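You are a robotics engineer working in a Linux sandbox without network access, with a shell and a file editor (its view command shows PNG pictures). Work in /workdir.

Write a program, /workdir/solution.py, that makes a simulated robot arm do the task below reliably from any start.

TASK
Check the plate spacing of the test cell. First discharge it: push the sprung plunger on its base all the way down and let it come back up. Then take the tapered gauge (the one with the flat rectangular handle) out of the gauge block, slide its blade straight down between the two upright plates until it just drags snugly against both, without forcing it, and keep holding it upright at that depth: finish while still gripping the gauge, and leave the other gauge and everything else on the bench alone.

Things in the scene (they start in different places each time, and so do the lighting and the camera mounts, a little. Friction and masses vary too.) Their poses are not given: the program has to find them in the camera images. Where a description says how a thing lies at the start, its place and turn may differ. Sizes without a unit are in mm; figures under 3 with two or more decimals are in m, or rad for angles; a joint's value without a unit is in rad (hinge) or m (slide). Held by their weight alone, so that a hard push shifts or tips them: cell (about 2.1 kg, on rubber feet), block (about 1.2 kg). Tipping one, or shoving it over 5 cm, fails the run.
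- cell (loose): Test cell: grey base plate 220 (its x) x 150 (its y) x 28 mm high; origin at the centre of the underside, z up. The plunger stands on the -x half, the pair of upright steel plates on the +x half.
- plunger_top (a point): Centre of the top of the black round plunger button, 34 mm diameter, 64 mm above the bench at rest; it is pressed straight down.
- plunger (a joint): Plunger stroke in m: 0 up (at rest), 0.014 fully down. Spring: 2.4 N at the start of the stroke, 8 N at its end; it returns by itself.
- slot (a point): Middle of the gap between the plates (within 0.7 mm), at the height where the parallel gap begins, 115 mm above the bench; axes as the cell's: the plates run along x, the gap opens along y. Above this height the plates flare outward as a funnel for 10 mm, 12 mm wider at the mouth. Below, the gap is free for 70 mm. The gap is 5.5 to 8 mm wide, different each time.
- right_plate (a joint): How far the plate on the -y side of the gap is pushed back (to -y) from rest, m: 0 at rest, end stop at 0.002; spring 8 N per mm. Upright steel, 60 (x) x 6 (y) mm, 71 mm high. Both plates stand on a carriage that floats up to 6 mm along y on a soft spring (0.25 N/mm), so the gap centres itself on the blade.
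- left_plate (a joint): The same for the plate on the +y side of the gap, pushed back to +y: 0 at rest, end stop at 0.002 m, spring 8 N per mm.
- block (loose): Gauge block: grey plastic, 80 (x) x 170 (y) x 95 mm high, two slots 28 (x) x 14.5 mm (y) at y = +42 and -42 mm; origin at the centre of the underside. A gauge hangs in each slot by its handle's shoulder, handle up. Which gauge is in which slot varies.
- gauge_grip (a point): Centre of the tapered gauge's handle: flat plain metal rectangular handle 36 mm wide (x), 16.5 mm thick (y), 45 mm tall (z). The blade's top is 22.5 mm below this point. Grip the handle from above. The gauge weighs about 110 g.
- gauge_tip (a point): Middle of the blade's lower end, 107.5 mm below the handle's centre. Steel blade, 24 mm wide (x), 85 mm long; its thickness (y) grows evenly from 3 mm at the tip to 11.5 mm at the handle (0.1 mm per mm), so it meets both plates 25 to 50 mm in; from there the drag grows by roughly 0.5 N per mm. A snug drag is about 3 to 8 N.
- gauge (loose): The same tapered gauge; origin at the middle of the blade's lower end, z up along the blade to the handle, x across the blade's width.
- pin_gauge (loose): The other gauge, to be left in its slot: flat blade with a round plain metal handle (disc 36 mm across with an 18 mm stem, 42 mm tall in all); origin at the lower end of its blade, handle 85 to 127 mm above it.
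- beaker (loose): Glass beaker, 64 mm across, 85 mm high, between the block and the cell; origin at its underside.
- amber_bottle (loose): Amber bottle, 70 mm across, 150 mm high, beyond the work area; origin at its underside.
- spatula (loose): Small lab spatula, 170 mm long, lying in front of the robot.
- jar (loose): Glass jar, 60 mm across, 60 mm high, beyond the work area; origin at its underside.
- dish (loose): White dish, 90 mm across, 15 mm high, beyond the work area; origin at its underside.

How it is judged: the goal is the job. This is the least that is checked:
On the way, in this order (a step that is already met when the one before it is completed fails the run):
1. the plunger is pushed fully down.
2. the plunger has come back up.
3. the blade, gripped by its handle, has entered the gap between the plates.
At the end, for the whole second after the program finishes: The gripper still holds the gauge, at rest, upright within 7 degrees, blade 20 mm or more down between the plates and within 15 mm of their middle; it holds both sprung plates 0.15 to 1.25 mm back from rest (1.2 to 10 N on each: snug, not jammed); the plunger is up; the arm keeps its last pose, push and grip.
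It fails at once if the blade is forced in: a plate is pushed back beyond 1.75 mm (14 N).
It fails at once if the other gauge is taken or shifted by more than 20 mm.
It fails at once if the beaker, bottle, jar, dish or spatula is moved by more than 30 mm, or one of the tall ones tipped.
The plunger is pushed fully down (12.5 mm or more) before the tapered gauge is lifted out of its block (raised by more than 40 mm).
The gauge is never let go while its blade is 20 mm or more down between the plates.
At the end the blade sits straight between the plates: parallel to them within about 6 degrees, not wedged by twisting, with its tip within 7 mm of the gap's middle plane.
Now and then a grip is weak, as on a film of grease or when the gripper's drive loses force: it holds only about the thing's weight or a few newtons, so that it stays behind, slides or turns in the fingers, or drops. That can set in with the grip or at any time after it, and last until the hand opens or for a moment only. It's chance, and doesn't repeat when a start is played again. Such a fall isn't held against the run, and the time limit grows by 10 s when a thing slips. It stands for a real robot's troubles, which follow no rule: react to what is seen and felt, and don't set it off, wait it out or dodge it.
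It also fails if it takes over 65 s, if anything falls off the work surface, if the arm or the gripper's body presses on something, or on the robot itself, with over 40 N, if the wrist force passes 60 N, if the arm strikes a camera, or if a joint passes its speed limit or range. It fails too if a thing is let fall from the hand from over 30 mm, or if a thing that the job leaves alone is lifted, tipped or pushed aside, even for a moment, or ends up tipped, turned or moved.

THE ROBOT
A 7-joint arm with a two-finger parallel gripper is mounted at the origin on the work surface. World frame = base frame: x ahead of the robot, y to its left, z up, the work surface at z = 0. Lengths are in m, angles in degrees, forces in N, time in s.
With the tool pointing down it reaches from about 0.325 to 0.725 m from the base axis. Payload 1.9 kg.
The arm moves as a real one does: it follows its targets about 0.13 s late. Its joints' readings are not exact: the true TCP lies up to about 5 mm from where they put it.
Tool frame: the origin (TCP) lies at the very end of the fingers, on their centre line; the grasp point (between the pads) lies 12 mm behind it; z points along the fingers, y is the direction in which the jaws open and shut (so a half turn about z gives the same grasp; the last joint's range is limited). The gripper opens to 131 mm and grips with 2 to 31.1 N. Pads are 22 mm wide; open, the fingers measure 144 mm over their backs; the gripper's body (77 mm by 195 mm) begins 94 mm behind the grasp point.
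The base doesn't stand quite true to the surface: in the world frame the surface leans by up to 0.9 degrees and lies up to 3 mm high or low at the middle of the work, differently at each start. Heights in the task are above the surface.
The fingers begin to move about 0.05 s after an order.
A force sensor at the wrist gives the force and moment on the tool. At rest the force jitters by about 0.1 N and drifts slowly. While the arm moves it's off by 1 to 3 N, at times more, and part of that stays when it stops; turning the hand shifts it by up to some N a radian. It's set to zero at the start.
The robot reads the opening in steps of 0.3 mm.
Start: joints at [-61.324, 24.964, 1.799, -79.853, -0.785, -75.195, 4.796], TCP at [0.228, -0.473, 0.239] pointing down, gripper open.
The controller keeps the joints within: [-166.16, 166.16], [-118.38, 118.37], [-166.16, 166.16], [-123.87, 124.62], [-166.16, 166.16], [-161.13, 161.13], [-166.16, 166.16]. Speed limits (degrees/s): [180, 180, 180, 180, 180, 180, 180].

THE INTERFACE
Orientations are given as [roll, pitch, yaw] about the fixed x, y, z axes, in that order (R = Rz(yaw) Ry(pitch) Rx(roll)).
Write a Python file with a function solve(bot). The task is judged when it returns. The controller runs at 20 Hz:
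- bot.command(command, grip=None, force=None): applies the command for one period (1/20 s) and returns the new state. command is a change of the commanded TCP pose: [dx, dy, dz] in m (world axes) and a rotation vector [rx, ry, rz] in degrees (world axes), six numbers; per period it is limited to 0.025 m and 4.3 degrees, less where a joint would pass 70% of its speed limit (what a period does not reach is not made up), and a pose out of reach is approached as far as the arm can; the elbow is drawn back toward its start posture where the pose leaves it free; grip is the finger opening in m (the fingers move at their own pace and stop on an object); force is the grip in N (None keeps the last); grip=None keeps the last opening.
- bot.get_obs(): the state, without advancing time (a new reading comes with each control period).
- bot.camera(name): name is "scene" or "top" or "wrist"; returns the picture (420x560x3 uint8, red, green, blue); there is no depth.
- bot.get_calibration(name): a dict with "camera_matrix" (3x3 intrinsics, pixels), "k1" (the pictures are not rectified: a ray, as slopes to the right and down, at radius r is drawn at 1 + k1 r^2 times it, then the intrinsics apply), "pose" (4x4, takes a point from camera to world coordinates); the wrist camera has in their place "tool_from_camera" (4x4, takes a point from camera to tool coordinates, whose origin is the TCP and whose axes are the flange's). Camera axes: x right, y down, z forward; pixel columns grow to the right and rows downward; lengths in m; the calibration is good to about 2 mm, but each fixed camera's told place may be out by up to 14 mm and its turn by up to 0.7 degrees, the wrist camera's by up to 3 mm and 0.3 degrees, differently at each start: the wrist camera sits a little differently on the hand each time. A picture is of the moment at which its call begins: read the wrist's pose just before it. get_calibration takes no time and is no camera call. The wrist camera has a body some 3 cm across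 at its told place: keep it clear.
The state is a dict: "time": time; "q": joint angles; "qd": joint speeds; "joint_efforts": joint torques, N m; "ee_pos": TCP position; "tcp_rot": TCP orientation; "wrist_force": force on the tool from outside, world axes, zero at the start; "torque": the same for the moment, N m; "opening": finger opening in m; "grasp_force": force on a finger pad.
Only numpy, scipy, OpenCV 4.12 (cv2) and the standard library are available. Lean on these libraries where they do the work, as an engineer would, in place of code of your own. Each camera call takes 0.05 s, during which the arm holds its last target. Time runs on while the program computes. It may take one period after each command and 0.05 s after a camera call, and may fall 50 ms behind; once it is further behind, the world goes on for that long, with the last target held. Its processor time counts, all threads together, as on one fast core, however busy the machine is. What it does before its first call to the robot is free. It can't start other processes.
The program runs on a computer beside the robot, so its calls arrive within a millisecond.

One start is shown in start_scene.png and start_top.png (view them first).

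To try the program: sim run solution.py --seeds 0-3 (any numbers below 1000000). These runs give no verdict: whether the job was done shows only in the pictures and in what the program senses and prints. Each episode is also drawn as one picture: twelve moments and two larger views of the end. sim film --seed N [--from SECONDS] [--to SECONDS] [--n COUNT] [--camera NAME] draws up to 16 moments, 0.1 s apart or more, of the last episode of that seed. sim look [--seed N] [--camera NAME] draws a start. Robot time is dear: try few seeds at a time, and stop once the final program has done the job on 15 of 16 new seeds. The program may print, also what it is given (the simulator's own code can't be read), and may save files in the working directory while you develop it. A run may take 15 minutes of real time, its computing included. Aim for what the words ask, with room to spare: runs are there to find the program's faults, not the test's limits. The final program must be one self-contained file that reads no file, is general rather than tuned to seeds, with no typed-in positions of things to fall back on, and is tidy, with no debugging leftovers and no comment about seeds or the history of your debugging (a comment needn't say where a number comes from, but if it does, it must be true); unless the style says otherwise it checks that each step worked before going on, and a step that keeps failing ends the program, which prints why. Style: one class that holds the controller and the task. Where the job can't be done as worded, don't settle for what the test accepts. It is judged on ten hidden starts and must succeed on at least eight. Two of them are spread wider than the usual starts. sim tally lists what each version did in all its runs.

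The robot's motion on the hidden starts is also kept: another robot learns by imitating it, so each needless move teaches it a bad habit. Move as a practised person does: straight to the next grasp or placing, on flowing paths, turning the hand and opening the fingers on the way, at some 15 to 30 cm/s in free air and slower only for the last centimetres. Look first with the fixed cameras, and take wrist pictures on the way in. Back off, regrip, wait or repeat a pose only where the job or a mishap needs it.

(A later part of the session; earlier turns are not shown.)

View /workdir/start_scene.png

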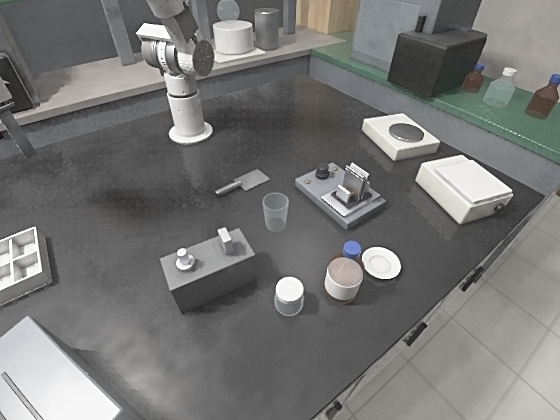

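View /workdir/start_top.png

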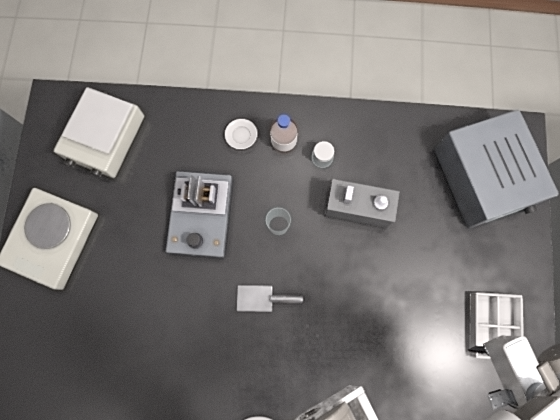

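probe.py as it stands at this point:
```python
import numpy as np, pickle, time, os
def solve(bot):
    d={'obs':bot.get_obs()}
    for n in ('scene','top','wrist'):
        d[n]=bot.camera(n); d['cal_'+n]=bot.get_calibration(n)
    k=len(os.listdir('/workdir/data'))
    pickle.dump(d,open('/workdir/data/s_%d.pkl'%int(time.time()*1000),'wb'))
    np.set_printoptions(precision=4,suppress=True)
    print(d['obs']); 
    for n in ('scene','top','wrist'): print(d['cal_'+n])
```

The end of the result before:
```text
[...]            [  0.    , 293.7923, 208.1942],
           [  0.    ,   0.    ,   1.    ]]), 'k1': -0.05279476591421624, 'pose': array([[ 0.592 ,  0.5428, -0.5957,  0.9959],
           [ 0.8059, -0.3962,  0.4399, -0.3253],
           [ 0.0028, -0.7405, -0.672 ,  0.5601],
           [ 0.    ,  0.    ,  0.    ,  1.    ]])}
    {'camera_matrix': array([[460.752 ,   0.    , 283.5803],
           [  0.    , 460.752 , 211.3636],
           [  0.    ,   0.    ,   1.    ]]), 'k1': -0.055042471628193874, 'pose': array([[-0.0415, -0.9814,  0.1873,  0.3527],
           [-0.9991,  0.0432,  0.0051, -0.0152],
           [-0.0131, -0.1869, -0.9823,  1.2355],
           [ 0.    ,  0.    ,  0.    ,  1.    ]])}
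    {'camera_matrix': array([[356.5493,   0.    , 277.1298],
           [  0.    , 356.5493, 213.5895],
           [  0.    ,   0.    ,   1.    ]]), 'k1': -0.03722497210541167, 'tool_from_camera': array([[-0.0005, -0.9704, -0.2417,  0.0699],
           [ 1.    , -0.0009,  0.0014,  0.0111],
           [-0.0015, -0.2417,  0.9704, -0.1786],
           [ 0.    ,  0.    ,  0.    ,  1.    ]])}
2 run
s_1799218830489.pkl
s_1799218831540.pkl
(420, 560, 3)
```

```bash
cd /workdir; mkdir -p looks; for s in $(seq 0 11); do sim look --seed $s --camera top >/dev/null; ls pics | tail -0; cp $(ls -t pics/look* | head -1) looks/top_$s.png; done; python3 -c "
import cv2,numpy as np
im=[cv2.imread(f'looks/top_{s}.png') for s in range(12)]
print(im[0].shape)
cv2.imwrite('m.png',np.vstack([np.hstack(im[i*3:i*3+3]) for i in range(4)]))"
```

View /workdir/m.png

```text
(420, 560, 3)
```

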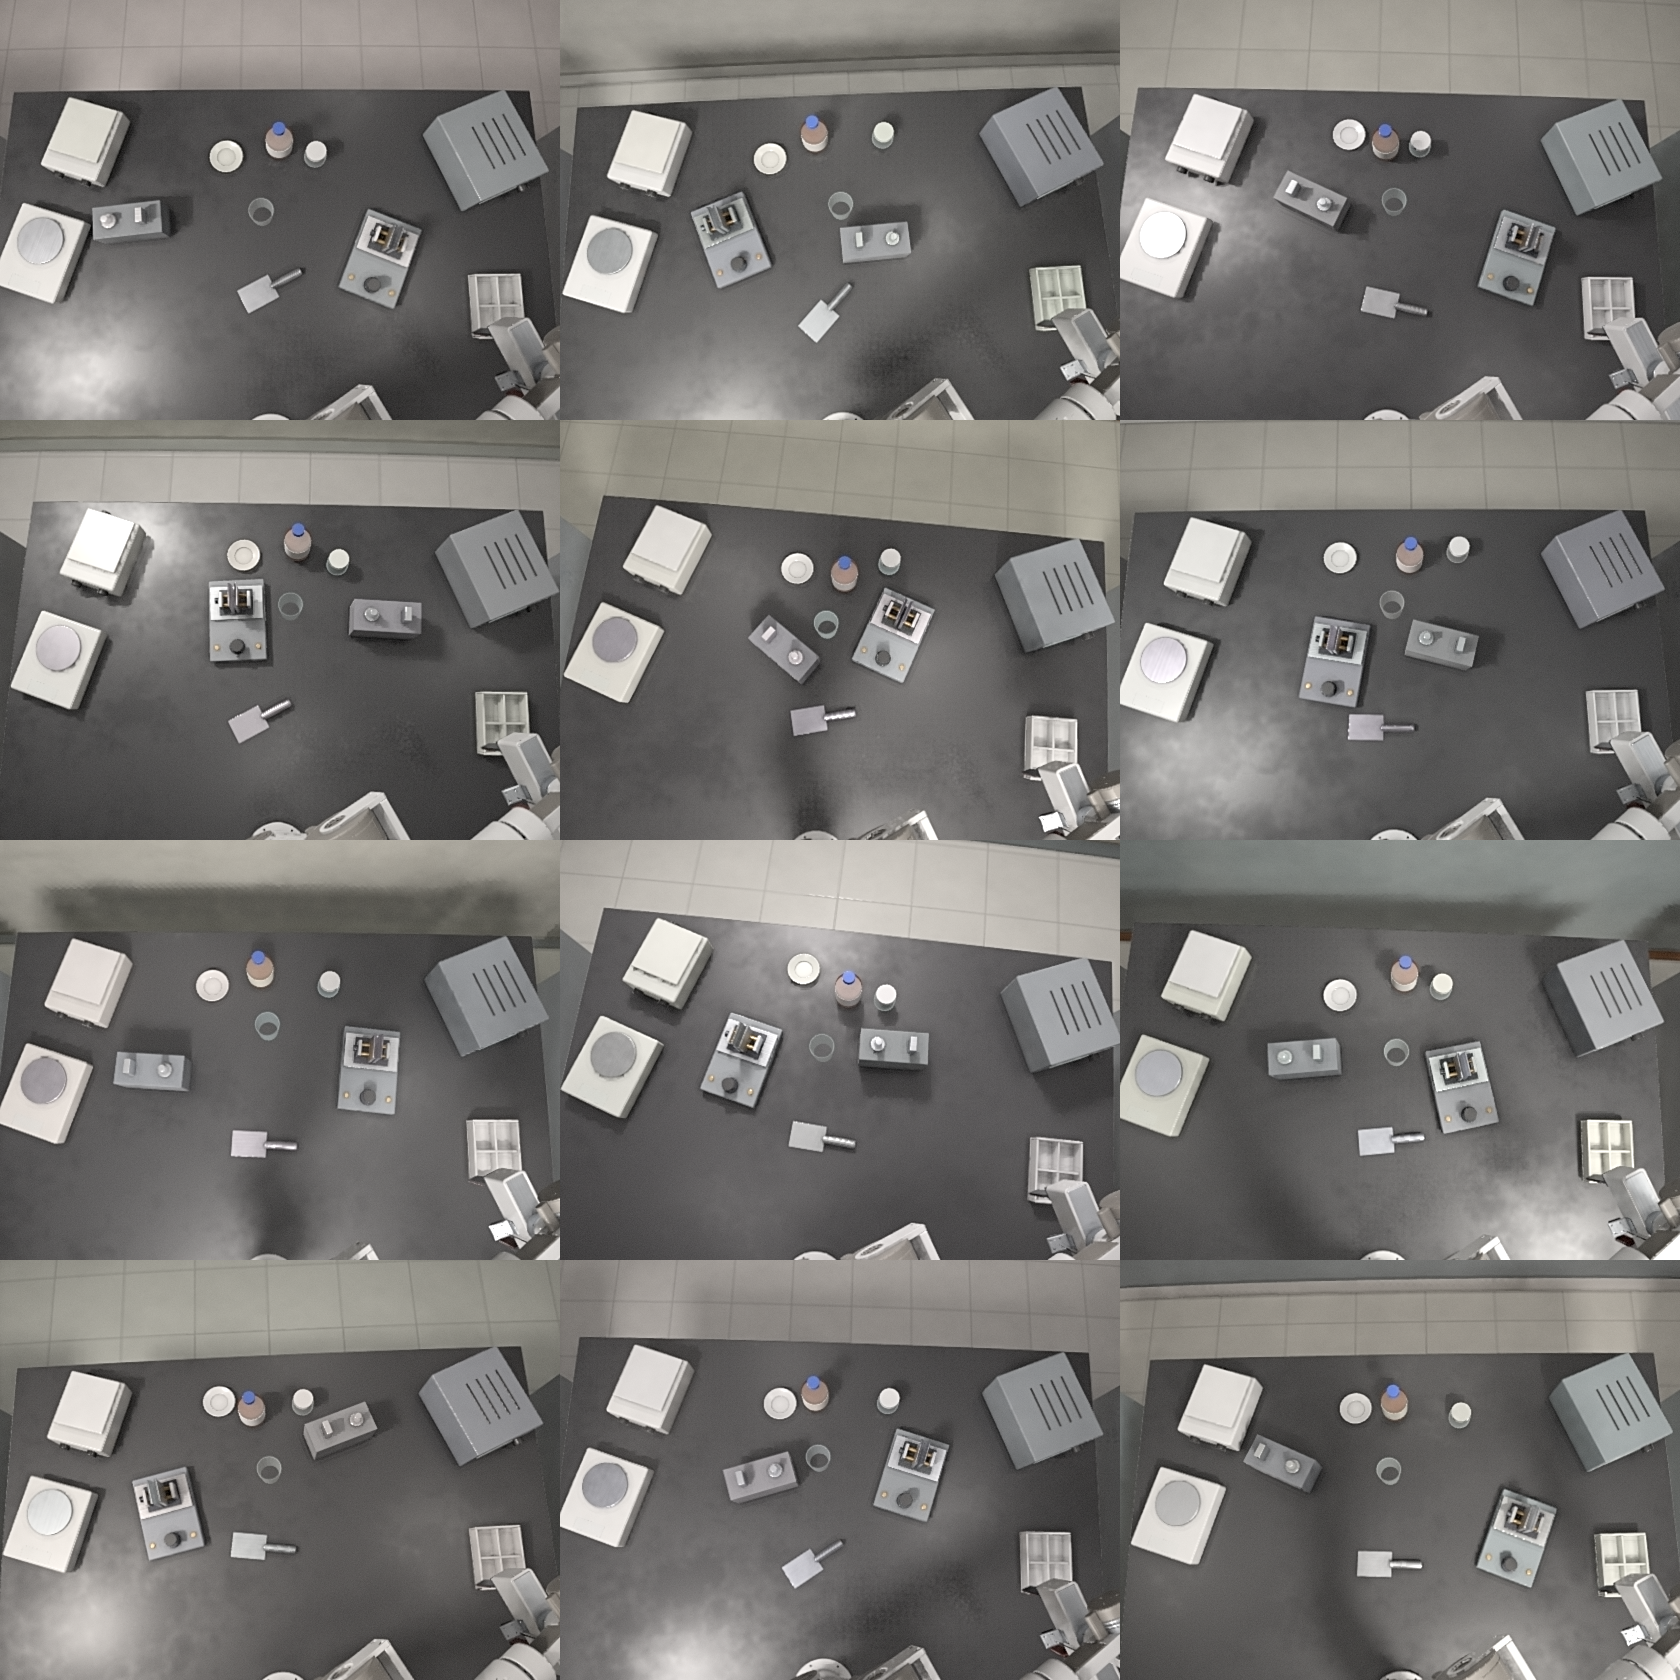

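```bash
cd /workdir; cat > probe2.py <<'E'
import numpy as np, pickle, time, cv2
from scipy.spatial.transform import Rotation as Ro
def solve(bot):
    o=bot.get_obs(); S={'p':o['ee_pos'].copy(),'R':Ro.from_euler('xyz',o['tcp_rot'],degrees=True)}
    out=[]
    def snap(n):
        o=bot.get_obs(); out.append((n,o,bot.get_calibration(n),bot.camera(n)))
    snap('top');snap('scene')
    c=bot.get_calibration('top')
    def bp(u,v,z):
        r=cv2.undistortPoints(np.array([[[u,v]]],float),c['camera_matrix'],np.array([c['k1'],0,0,0]))[0,0]
        d=c['pose'][:3,:3]@[r[0],r[1],1];t=c['pose'][:3,3];return t+d*(z-t[2])/d[2]
    def go(p,yaw,T=1.5,g=None):
        R=Ro.from_euler('xyz',[180,0,yaw],degrees=True);rv=(R*S['R'].inv()).as_rotvec(degrees=True);dp=np.array(p)-S['p']
        n=int(T*20);s=np.linspace(0,1,n+1);s=s**3*(10-15*s+6*s*s)
        for d in np.diff(s):
            o=bot.command(np.r_[dp*d,rv*d],grip=g)
        S['p']=np.array(p);S['R']=R
        for i in range(8):
            o=bot.command(np.zeros(6))
        print(np.round(p,4),o['ee_pos'].round(4),o['tcp_rot'].round(2),o['wrist_force'].round(2),o['q'].round(0),o['opening'])
        snap('wrist')
    C=bp(380,257,.028);B=bp(130,218,.095);print(C,B)
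    ya=-17;ex=np.array([np.cos(np.radians(ya)),np.sin(np.radians(ya)),0]);ey=np.array([-ex[1],ex[0],0]);Z=np.array([0,0,1.])
    go(C+Z*.2-ex*.03,ya,2)
    go(C+Z*.13+ex*.05,ya,1)
    go(C+Z*.13+ex*.05+ey*.08,ya,1)
    go(C+Z*.13+ex*.05,ya+60,1.2)
    go(C+Z*.13-ex*.06,ya,1.2,0)
    go(C+Z*.06-ex*.06,ya,1)
    go(C+Z*.2-ex*.06,ya,1)
    go(B+Z*.14,0,3,.05)
    go(B+Z*.07,0,1)
    go(B+Z*.07-[0,.042,0],0,1)
    pickle.dump(out,open('/workdir/data/p2.pkl','wb'))
E
sim run probe2.py --seeds 0; python3 -c "
import cv2,numpy as np,pickle
d=pickle.load(open('data/p2.pkl','rb'))
im=[x[3][...,::-1] for x in d]
for i,x in enumerate(im): cv2.imwrite(f'looks/w{i}.png',cv2.resize(x,None,fx=2.5,fy=2.5,interpolation=cv2.INTER_CUBIC))
cv2.imwrite('m.png',np.vstack([np.hstack(im[i*3:i*3+3]) for i in range(4)]))"
```

View /workdir/m.png

```text
seed 0: ran (19.3 s)
  peaks (forces smoothed over 0.04 s; joint_speed as a share of its limit): {'wrist_N': 0.66, 'joint_speed': 0.5}
  printed:
    [ 0.47241681 -0.28265434  0.028     ] [0.57205133 0.34995399 0.095     ]
    [ 0.4437 -0.2739  0.228 ] [ 0.4437 -0.2769  0.2303] [179.88  -0.37 -17.07] [-1.81 -0.26 -0.36] [-35.  23.  11. -84.  -4. -73.  -7.] 0.131246
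    [ 0.5202 -0.2973  0.158 ] [ 0.5204 -0.3002  0.1606] [179.88  -0.39 -17.05] [-1.68 -0.17 -0.27] [-32.  36.  10. -74.  -6. -70.  -5.] 0.131246
    [ 0.5436 -0.2208  0.158 ] [ 0.5434 -0.224   0.1606] [179.88  -0.39 -17.1 ] [-1.67 -0.19 -0.2 ] [-23.  35.   7. -76.  -5. -69.   2.] 0.131246
    [ 0.5202 -0.2973  0.158 ] [ 0.5204 -0.3001  0.1602] [179.89  -0.37  41.73] [-2.38 -1.8  -0.19] [-36.  36.  15. -75.  -9. -70. -62.] 0.131246
    [ 0.415  -0.2651  0.158 ] [ 0.4153 -0.2678  0.1603] [179.9   -0.38 -17.05] [-1.37 -0.29 -0.17] [-26.  26.  -4. -93.   2. -61. -13.] 0.000548
    [ 0.415  -0.2651  0.088 ] [ 0.4153 -0.268   0.0903] [179.9   -0.39 -17.06] [-1.47 -0.18  0.13] [-26.  31.  -3. -98.   2. -51. -13.] 0.000548
    [ 0.415  -0.2651  0.228 ] [ 0.415  -0.2679  0.2299] [179.91  -0.33 -17.06] [-1.72 -0.19 -0.32] [-27.  22.  -2. -86.   1. -71. -12.] 0.000548
    [0.5721 0.35   0.235 ] [0.5722 0.3469 0.2373] [ 1.7989e+02 -3.7000e-01 -6.0000e-02] [-1.84 -0.77 -0.12] [ 28.  44.  17. -47. -12. -90.  40.] 0.049867999999999996
    [0.5721 0.35   0.165 ] [0.5718 0.3469 0.167 ] [ 1.7986e+02 -3.3000e-01 -4.0000e-02] [-1.79 -0.52 -0.18] [ 29.  46.  13. -55. -10. -80.  40.] 0.049867999999999996
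    [0.5721 0.308  0.165 ] [0.5721 0.3048 0.1673] [ 1.7989e+02 -3.5000e-01 -7.0000e-02] [-1.93 -0.16 -0.05] [ 27.  43.  10. -61.  -7. -77.  36.] 0.049867999999999996
seed 0 drawn, picture: /workdir/pics/film_3_0.png
1 run
```

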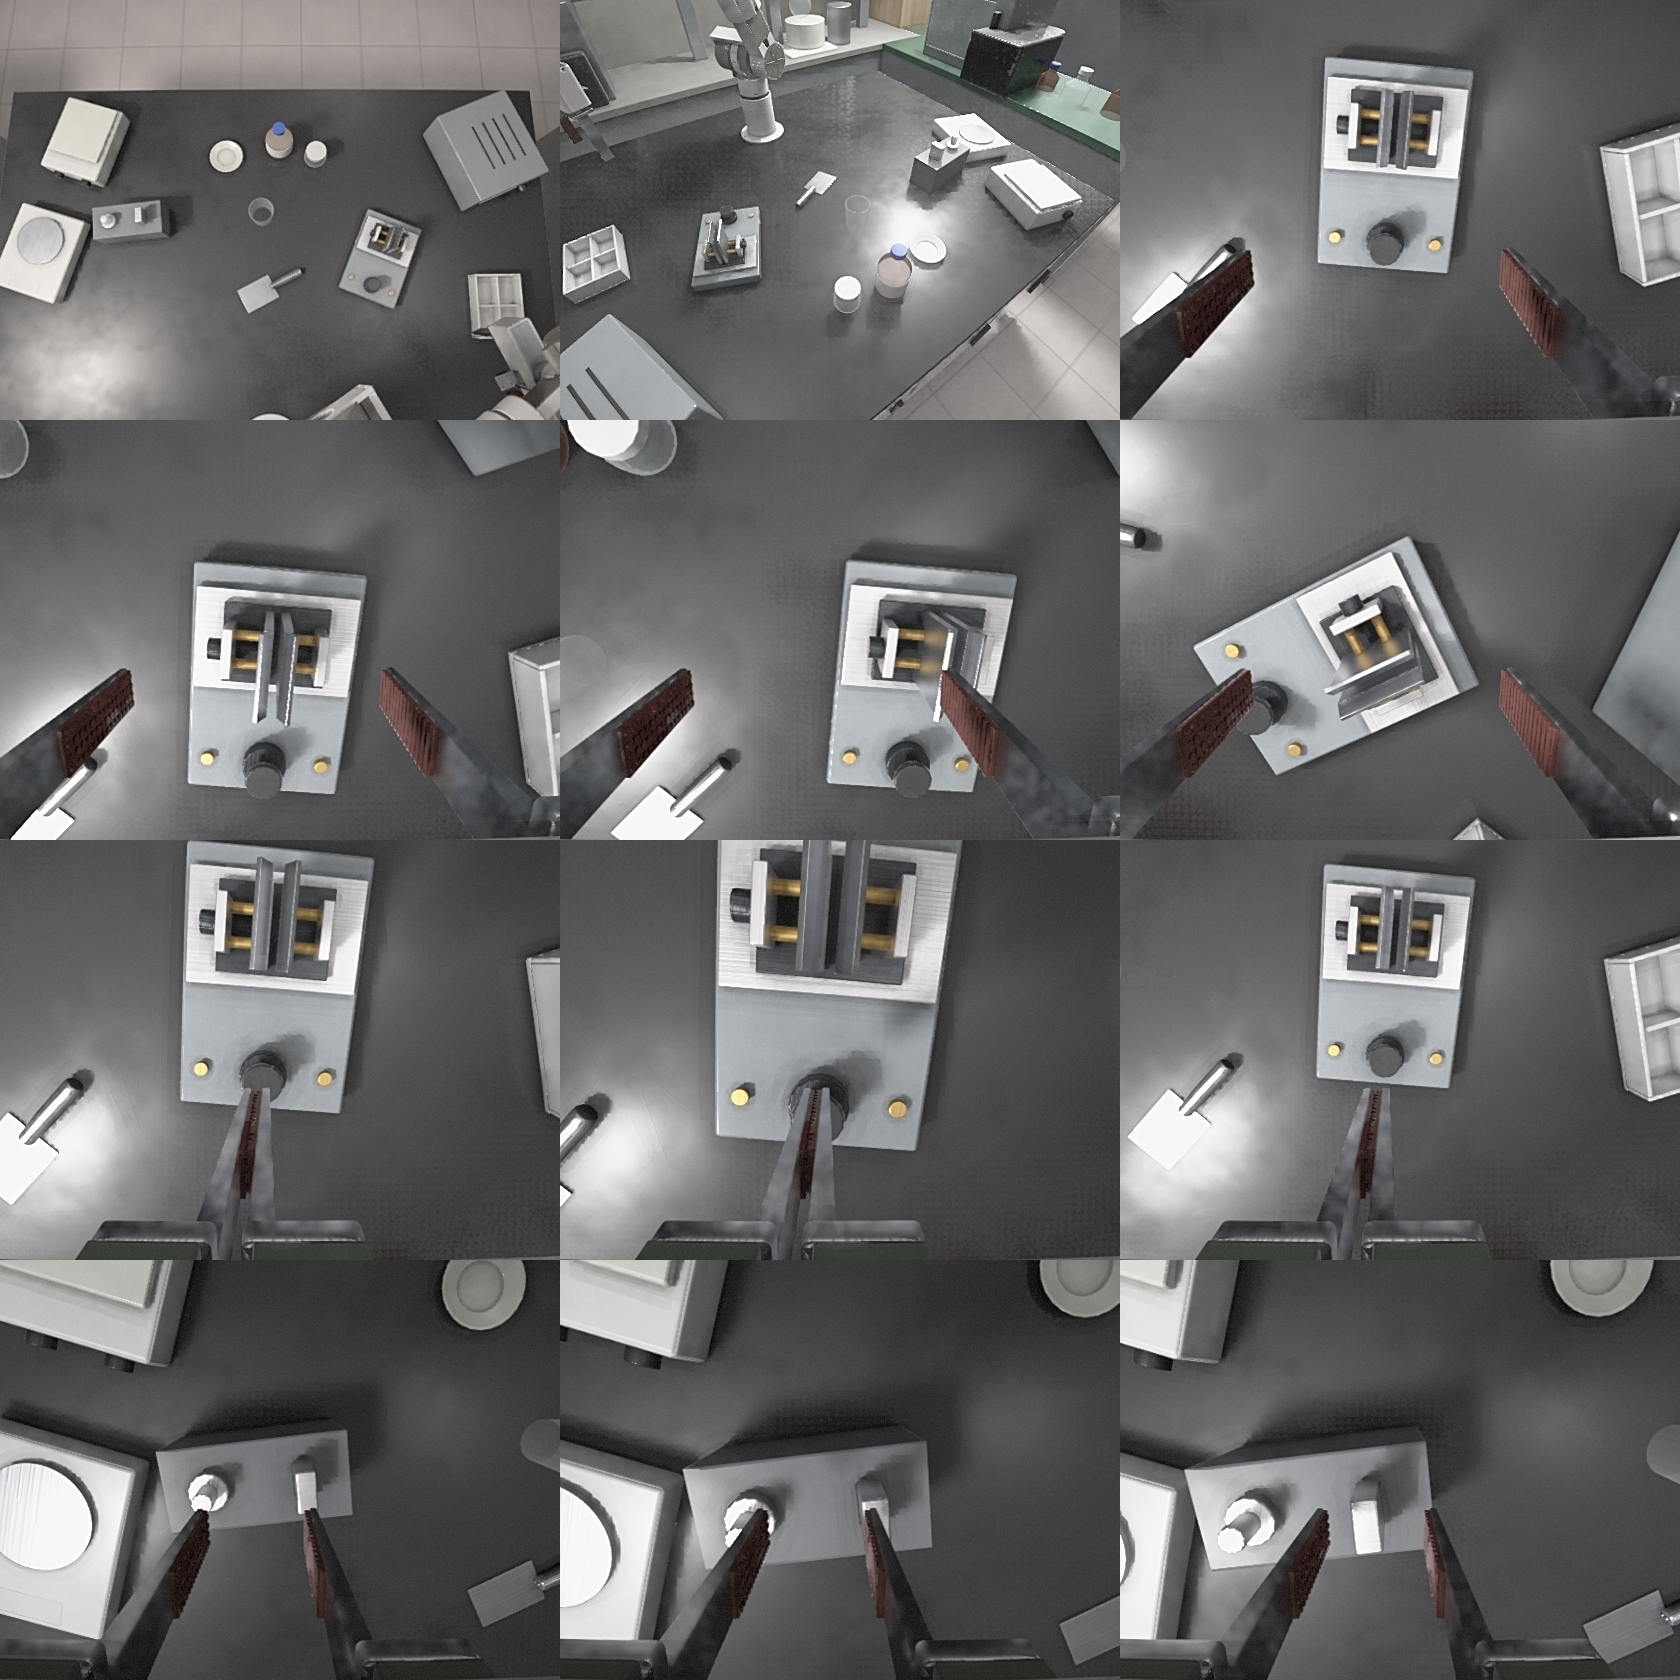

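View /workdir/looks/w6.png

View /workdir/looks/w5.png

View /workdir/looks/w3.png

View /workdir/looks/w11.png

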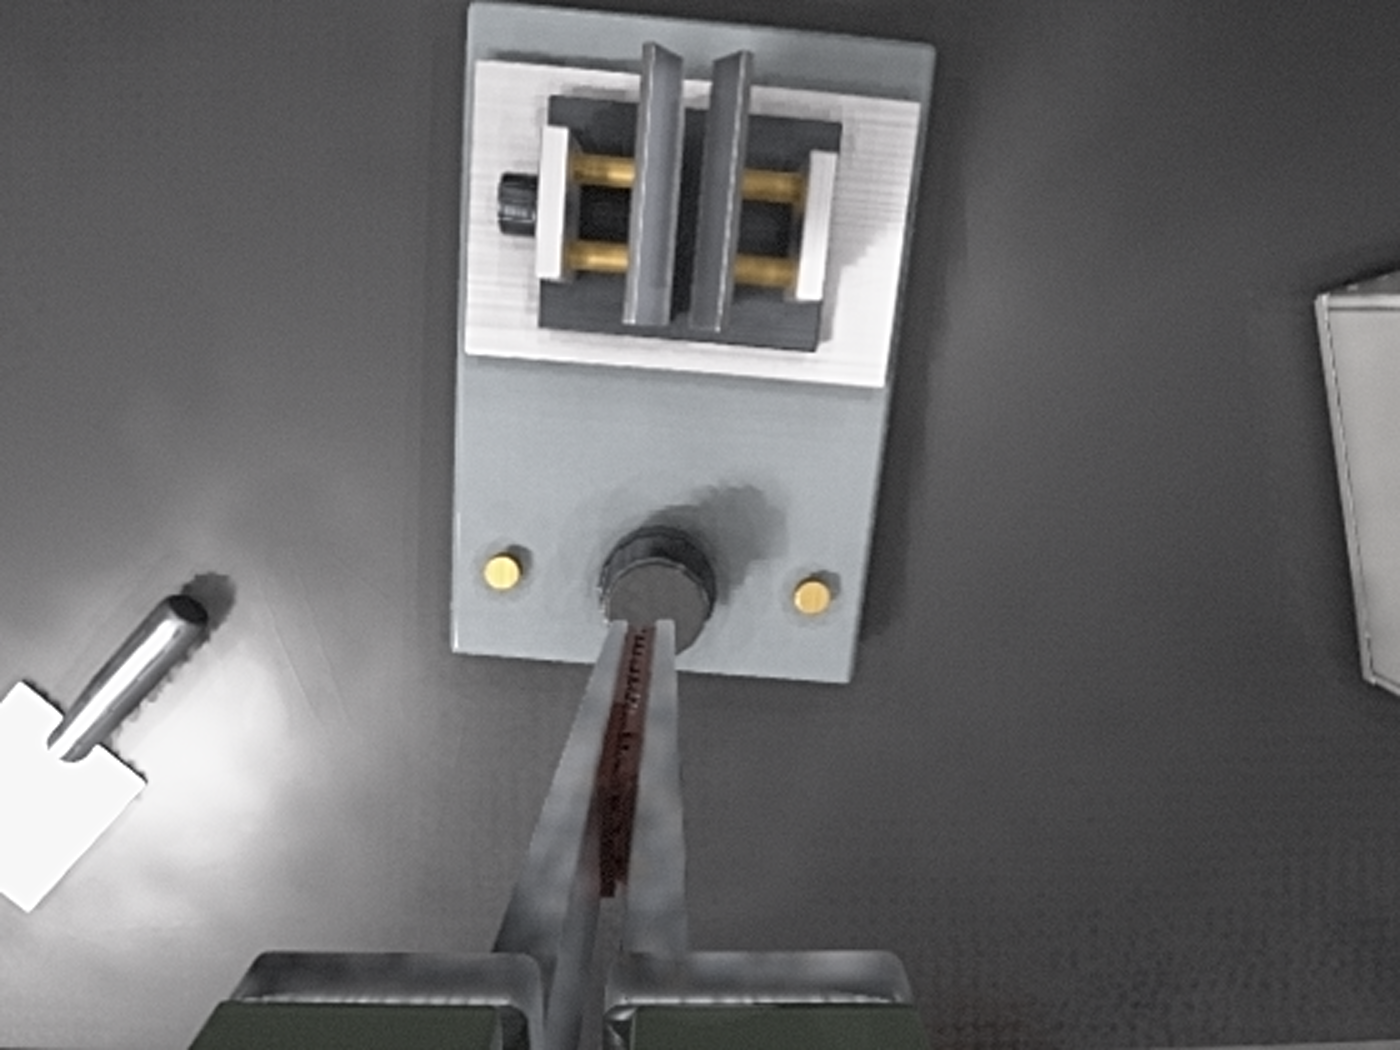

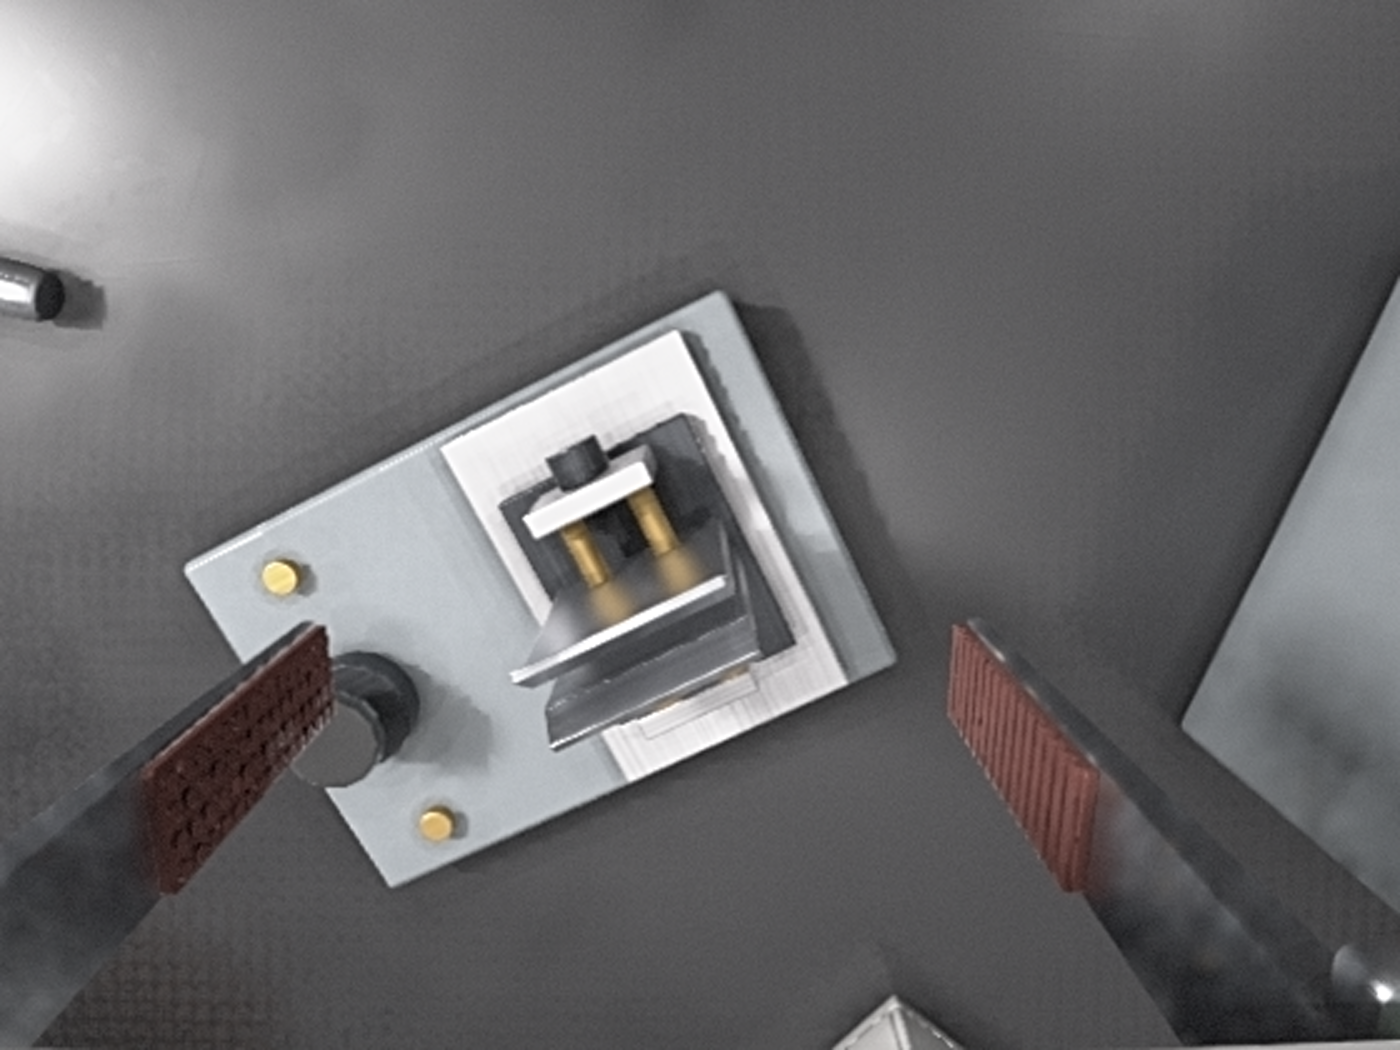

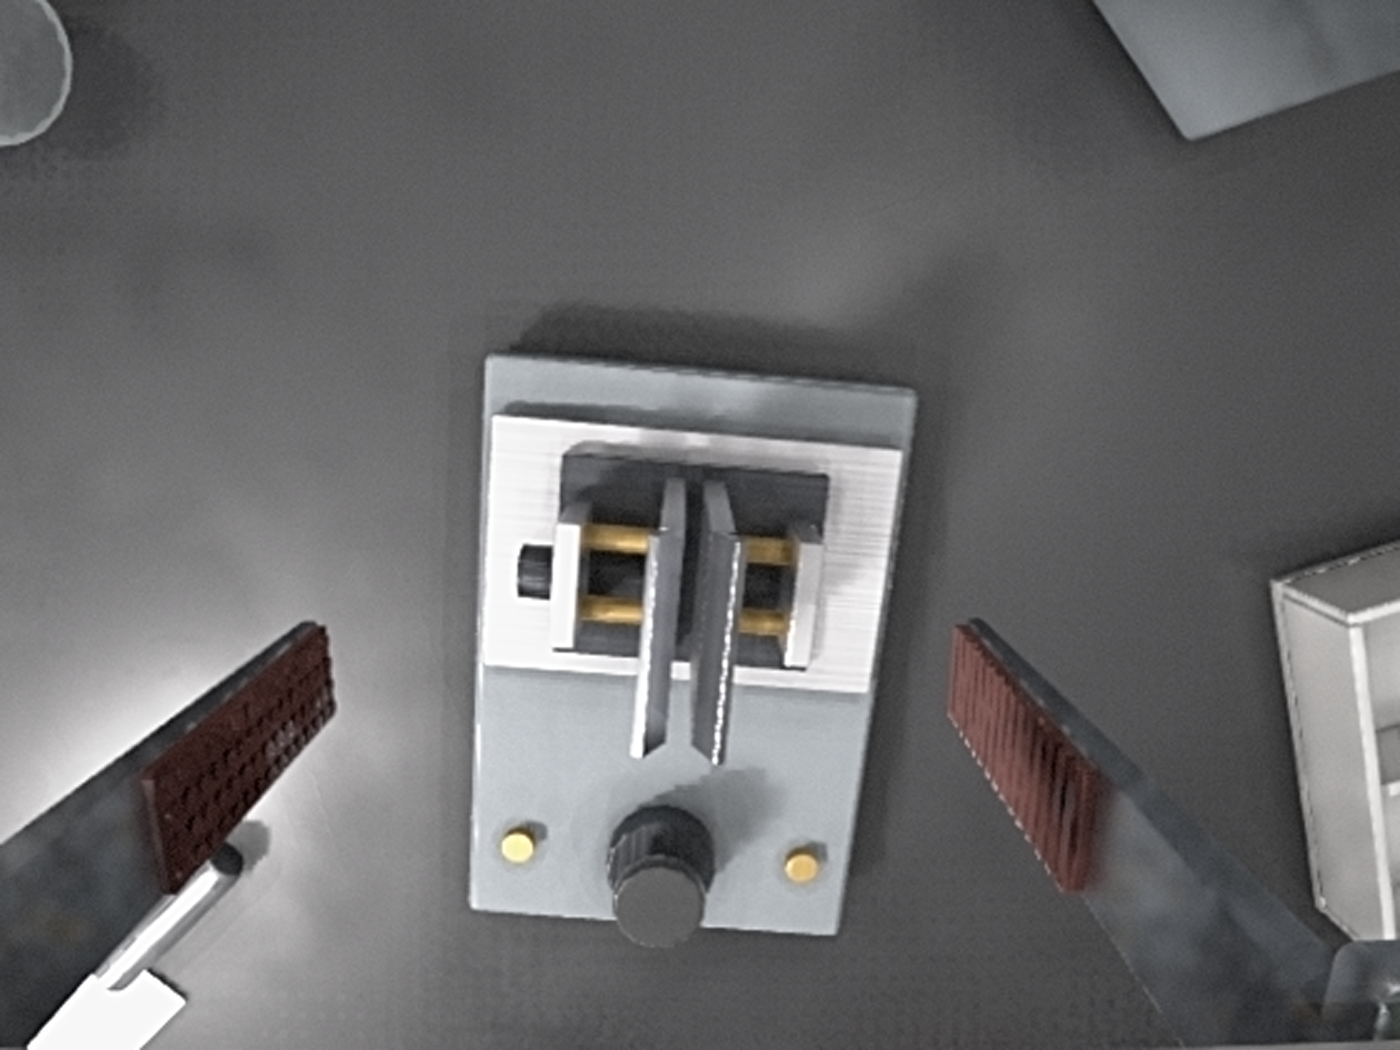

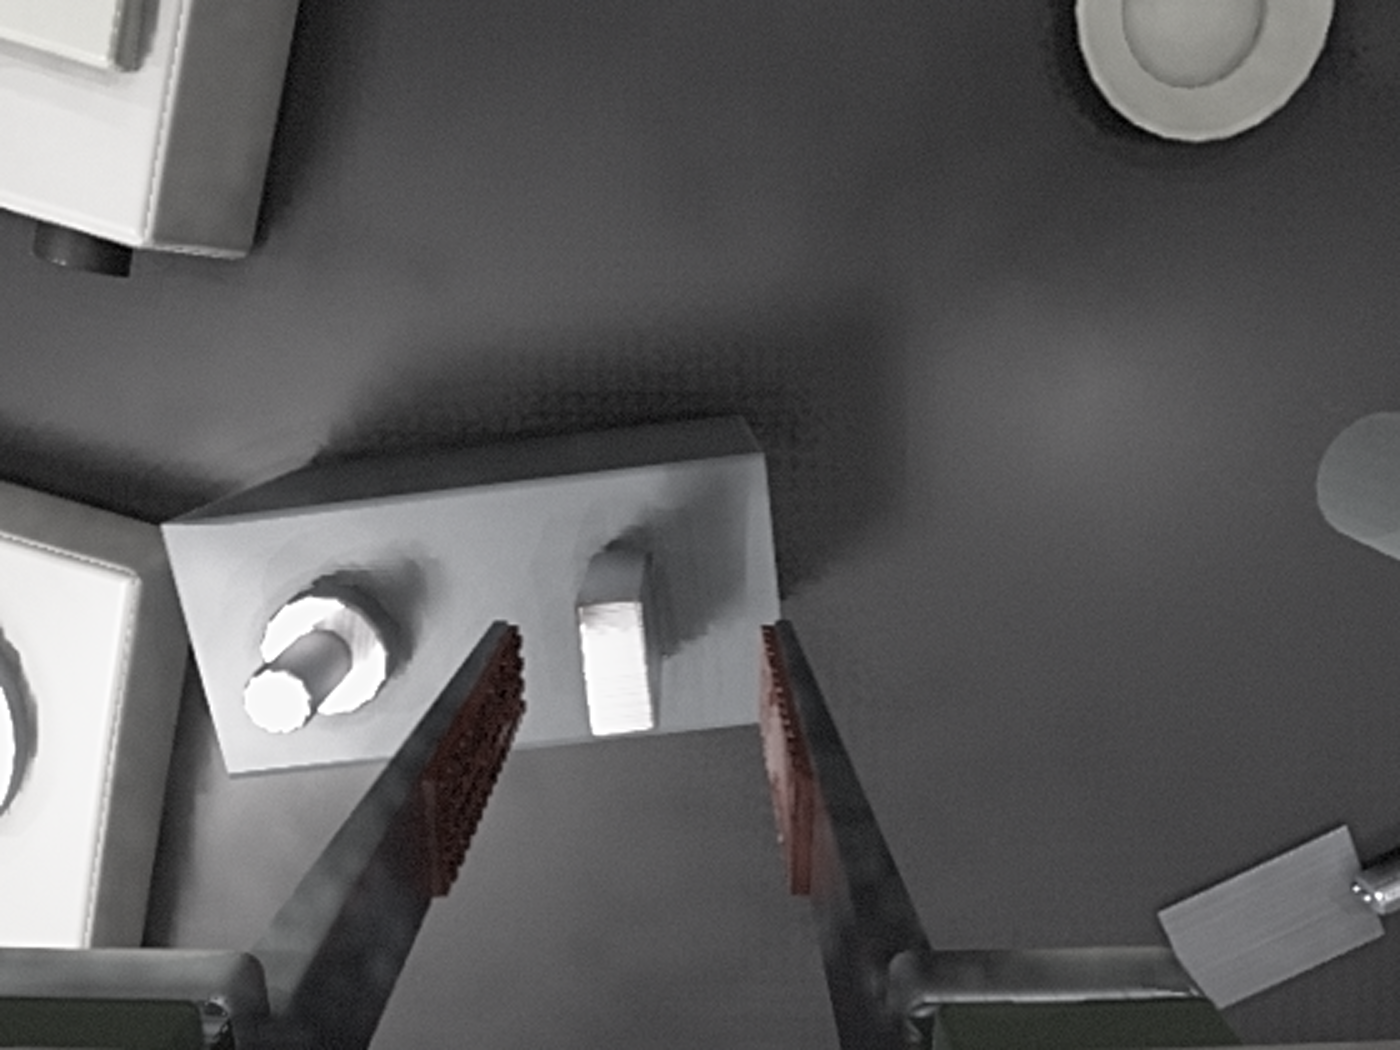

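```bash
cd /workdir; cat > tri.py <<'E'
import numpy as np,pickle,cv2
from scipy.spatial.transform import Rotation as Ro
from scipy.optimize import least_squares
np.set_printoptions(precision=1,suppress=True)
d=pickle.load(open('data/p2.pkl','rb'))
def cam(i):
    n,o,c,im=d[i];T=np.eye(4);T[:3,:3]=Ro.from_euler('xyz',o['tcp_rot'],degrees=True).as_matrix();T[:3,3]=o['ee_pos'];return T@c['tool_from_camera'],c
def proj(P,T,c):
    X=(P-T[:3,3])@T[:3,:3];x=X[:,:2]/X[:,2:];x=x*(1+c['k1']*(x**2).sum(1,keepdims=True));K=c['camera_matrix'];return x*K[0,0]+K[:2,2]
base={6:[(469,2),(936,45),(850,683),(452,651)],3:[(486,353),(917,391),(836,935),(470,908)],5:[(722,290),(897,661),(391,888),(184,569)]}
B=np.array([[110,75,28],[110,-75,28],[-110,-75,28],[-110,75,28]])/1e3
f=lambda p:(np.array(p,float)+.5)/2.5-.5
Ts={}
for i in base:
    T,c=cam(i)
    def M(x):
        A=np.eye(4);A[:3,:3]=Ro.from_euler('xyz',x[3:]).as_matrix();A[:3,3]=x[:3];return np.linalg.inv(A)@T
    r=least_squares(lambda x:np.r_[(proj(B,M(x),c)-f(base[i])).ravel(),x[3:5]*30],[.47,-.28,0,0,0,-.3]);print(r.x[:3]*1e3,np.degrees(r.x[3:]),r.fun);Ts[i]=M(r.x)
F={'sub':{6:[(476,60),(919,102),(884,387),(465,353)],3:[(493,415),(902,450),(866,692),(483,664)],5:[(679,329),(848,683),(629,782),(441,448)]},
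'car':{6:[(550,95),(842,124),(538,326)],5:[(688,413),(795,643),(499,503)]},
'stud':{6:[(502,572),(812,597)],3:[(517,846),(801,867)],5:[(280,577),(435,824)]},
'pl':{3:[(658,905)],5:[(335,742)],6:[(658,607)]},
'lip':{6:[(644,43),(752,52),(623,322),(722,330)],3:[(650,530),(745,537),(631,755),(722,764)],5:[(724,577),(760,655),(511,675),(553,750)]},
'post':{6:[(545,126),(569,128),(560,280),(536,277)],3:[(558,524),(582,526),(573,650),(551,648)],5:[(644,461),(655,483),(535,538),(523,516)]},
'post2':{6:[(812,151),(837,153),(821,301),(796,299)],3:[(800,542),(822,544),(806,668),(785,666)]}}
for k,v in F.items():
    for j in range(len(v[6])):
        r=least_squares(lambda x:np.concatenate([proj(x[None],Ts[i],c)[0]-f(v[i][j]) for i in v]),[0,0,.05]);print(k,r.x*1e3,abs(r.fun).max().round(1))
E
python3 tri.py
```

View /workdir/pics/film_3_0.png

```text
[ 463.4 -288.5   -0.3] [ -0.2  -0.3 -22. ] [-0.1  0.   0.   0.2  0.3 -0.1 -0.2 -0.2 -0.1 -0.1]
[ 462.8 -288.1   -0.6] [  0.    0.2 -22.1] [-0.   0.1 -0.   0.2  0.5 -0.1 -0.4 -0.2  0.   0.1]
[ 463.1 -292.2   -1.3] [ -0.    0.1 -22. ] [-0.1  0.1 -0.3  0.2  0.8  0.4 -0.3 -0.6 -0.   0.1]
sub [90.7 69.7 37.7] 0.7
sub [ 90.3 -69.9  38. ] 0.4
sub [  0.8 -70.   37.9] 0.4
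sub [ 0.1 70.4 37.2] 0.5
car [81.5 44.6 43.3] 0.7
car [ 80.1 -45.3  44.1] 0.4
car [11.  45.4 43.9] 0.2
stud [-76.2  56.   33.8] 0.3
stud [-76.3 -55.3  33.3] 0.5
pl [-74.   -0.4  65.3] 0.8
lip [ 75.7  11.2 126.9] 0.4
lip [ 75.7 -12.2 126.5] 1.6
lip [ 15.6  11.7 127.7] 0.6
lip [ 15.6 -11.5 128.6] 0.9
post [65.2 40.1 80.4] 1.0
post [65.2 33.1 81.2] 0.8
post [25.  33.8 79.5] 0.8
post [25.1 40.9 78.8] 1.2
post2 [ 65.1 -32.9  80.3] 0.3
post2 [ 65.1 -39.7  80.7] 0.5
post2 [ 25.6 -39.5  81.9] 0.7
post2 [ 25.6 -32.7  81.6] 0.4
```

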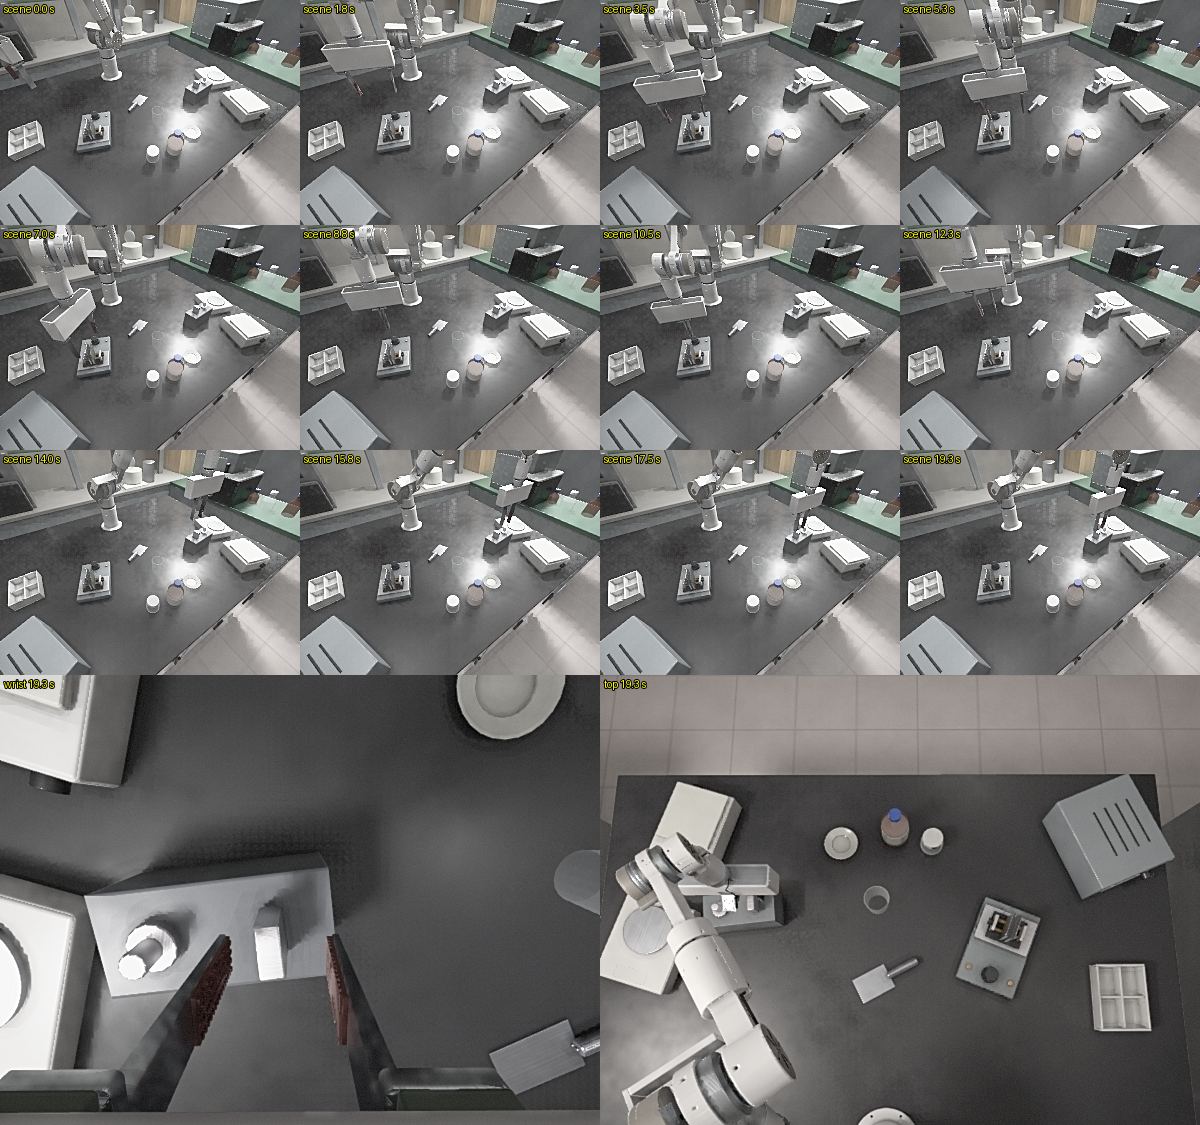

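```bash
cd /workdir; mkdir -p starts; mv data/s_* starts/; cat > probe.py <<'E'
import pickle, time
def solve(bot):
    d={'obs':bot.get_obs()}
    for n in ('scene','top'):
        d[n]=bot.camera(n); d['cal_'+n]=bot.get_calibration(n)
    pickle.dump(d,open('/workdir/starts/s_%d.pkl'%int(time.time()*1000),'wb'))
E
sim run probe.py --seeds 2-29 | tail -3; python3 -c "
import cv2,numpy as np,glob,pickle
D=[pickle.load(open(f,'rb')) for f in sorted(glob.glob('starts/*'))]
im=[d['top'][60:350,60:500,::-1] for d in D[12:28]]
cv2.imwrite('m.png',np.vstack([np.hstack(im[i*4:i*4+4]) for i in range(4)]))"
```

View /workdir/m.png

```text
seed 29: ran (1.4 s)
  peaks (forces smoothed over 0.04 s; joint_speed as a share of its limit): {'wrist_N': 0.16, 'joint_speed': 0.0}
28 run
```

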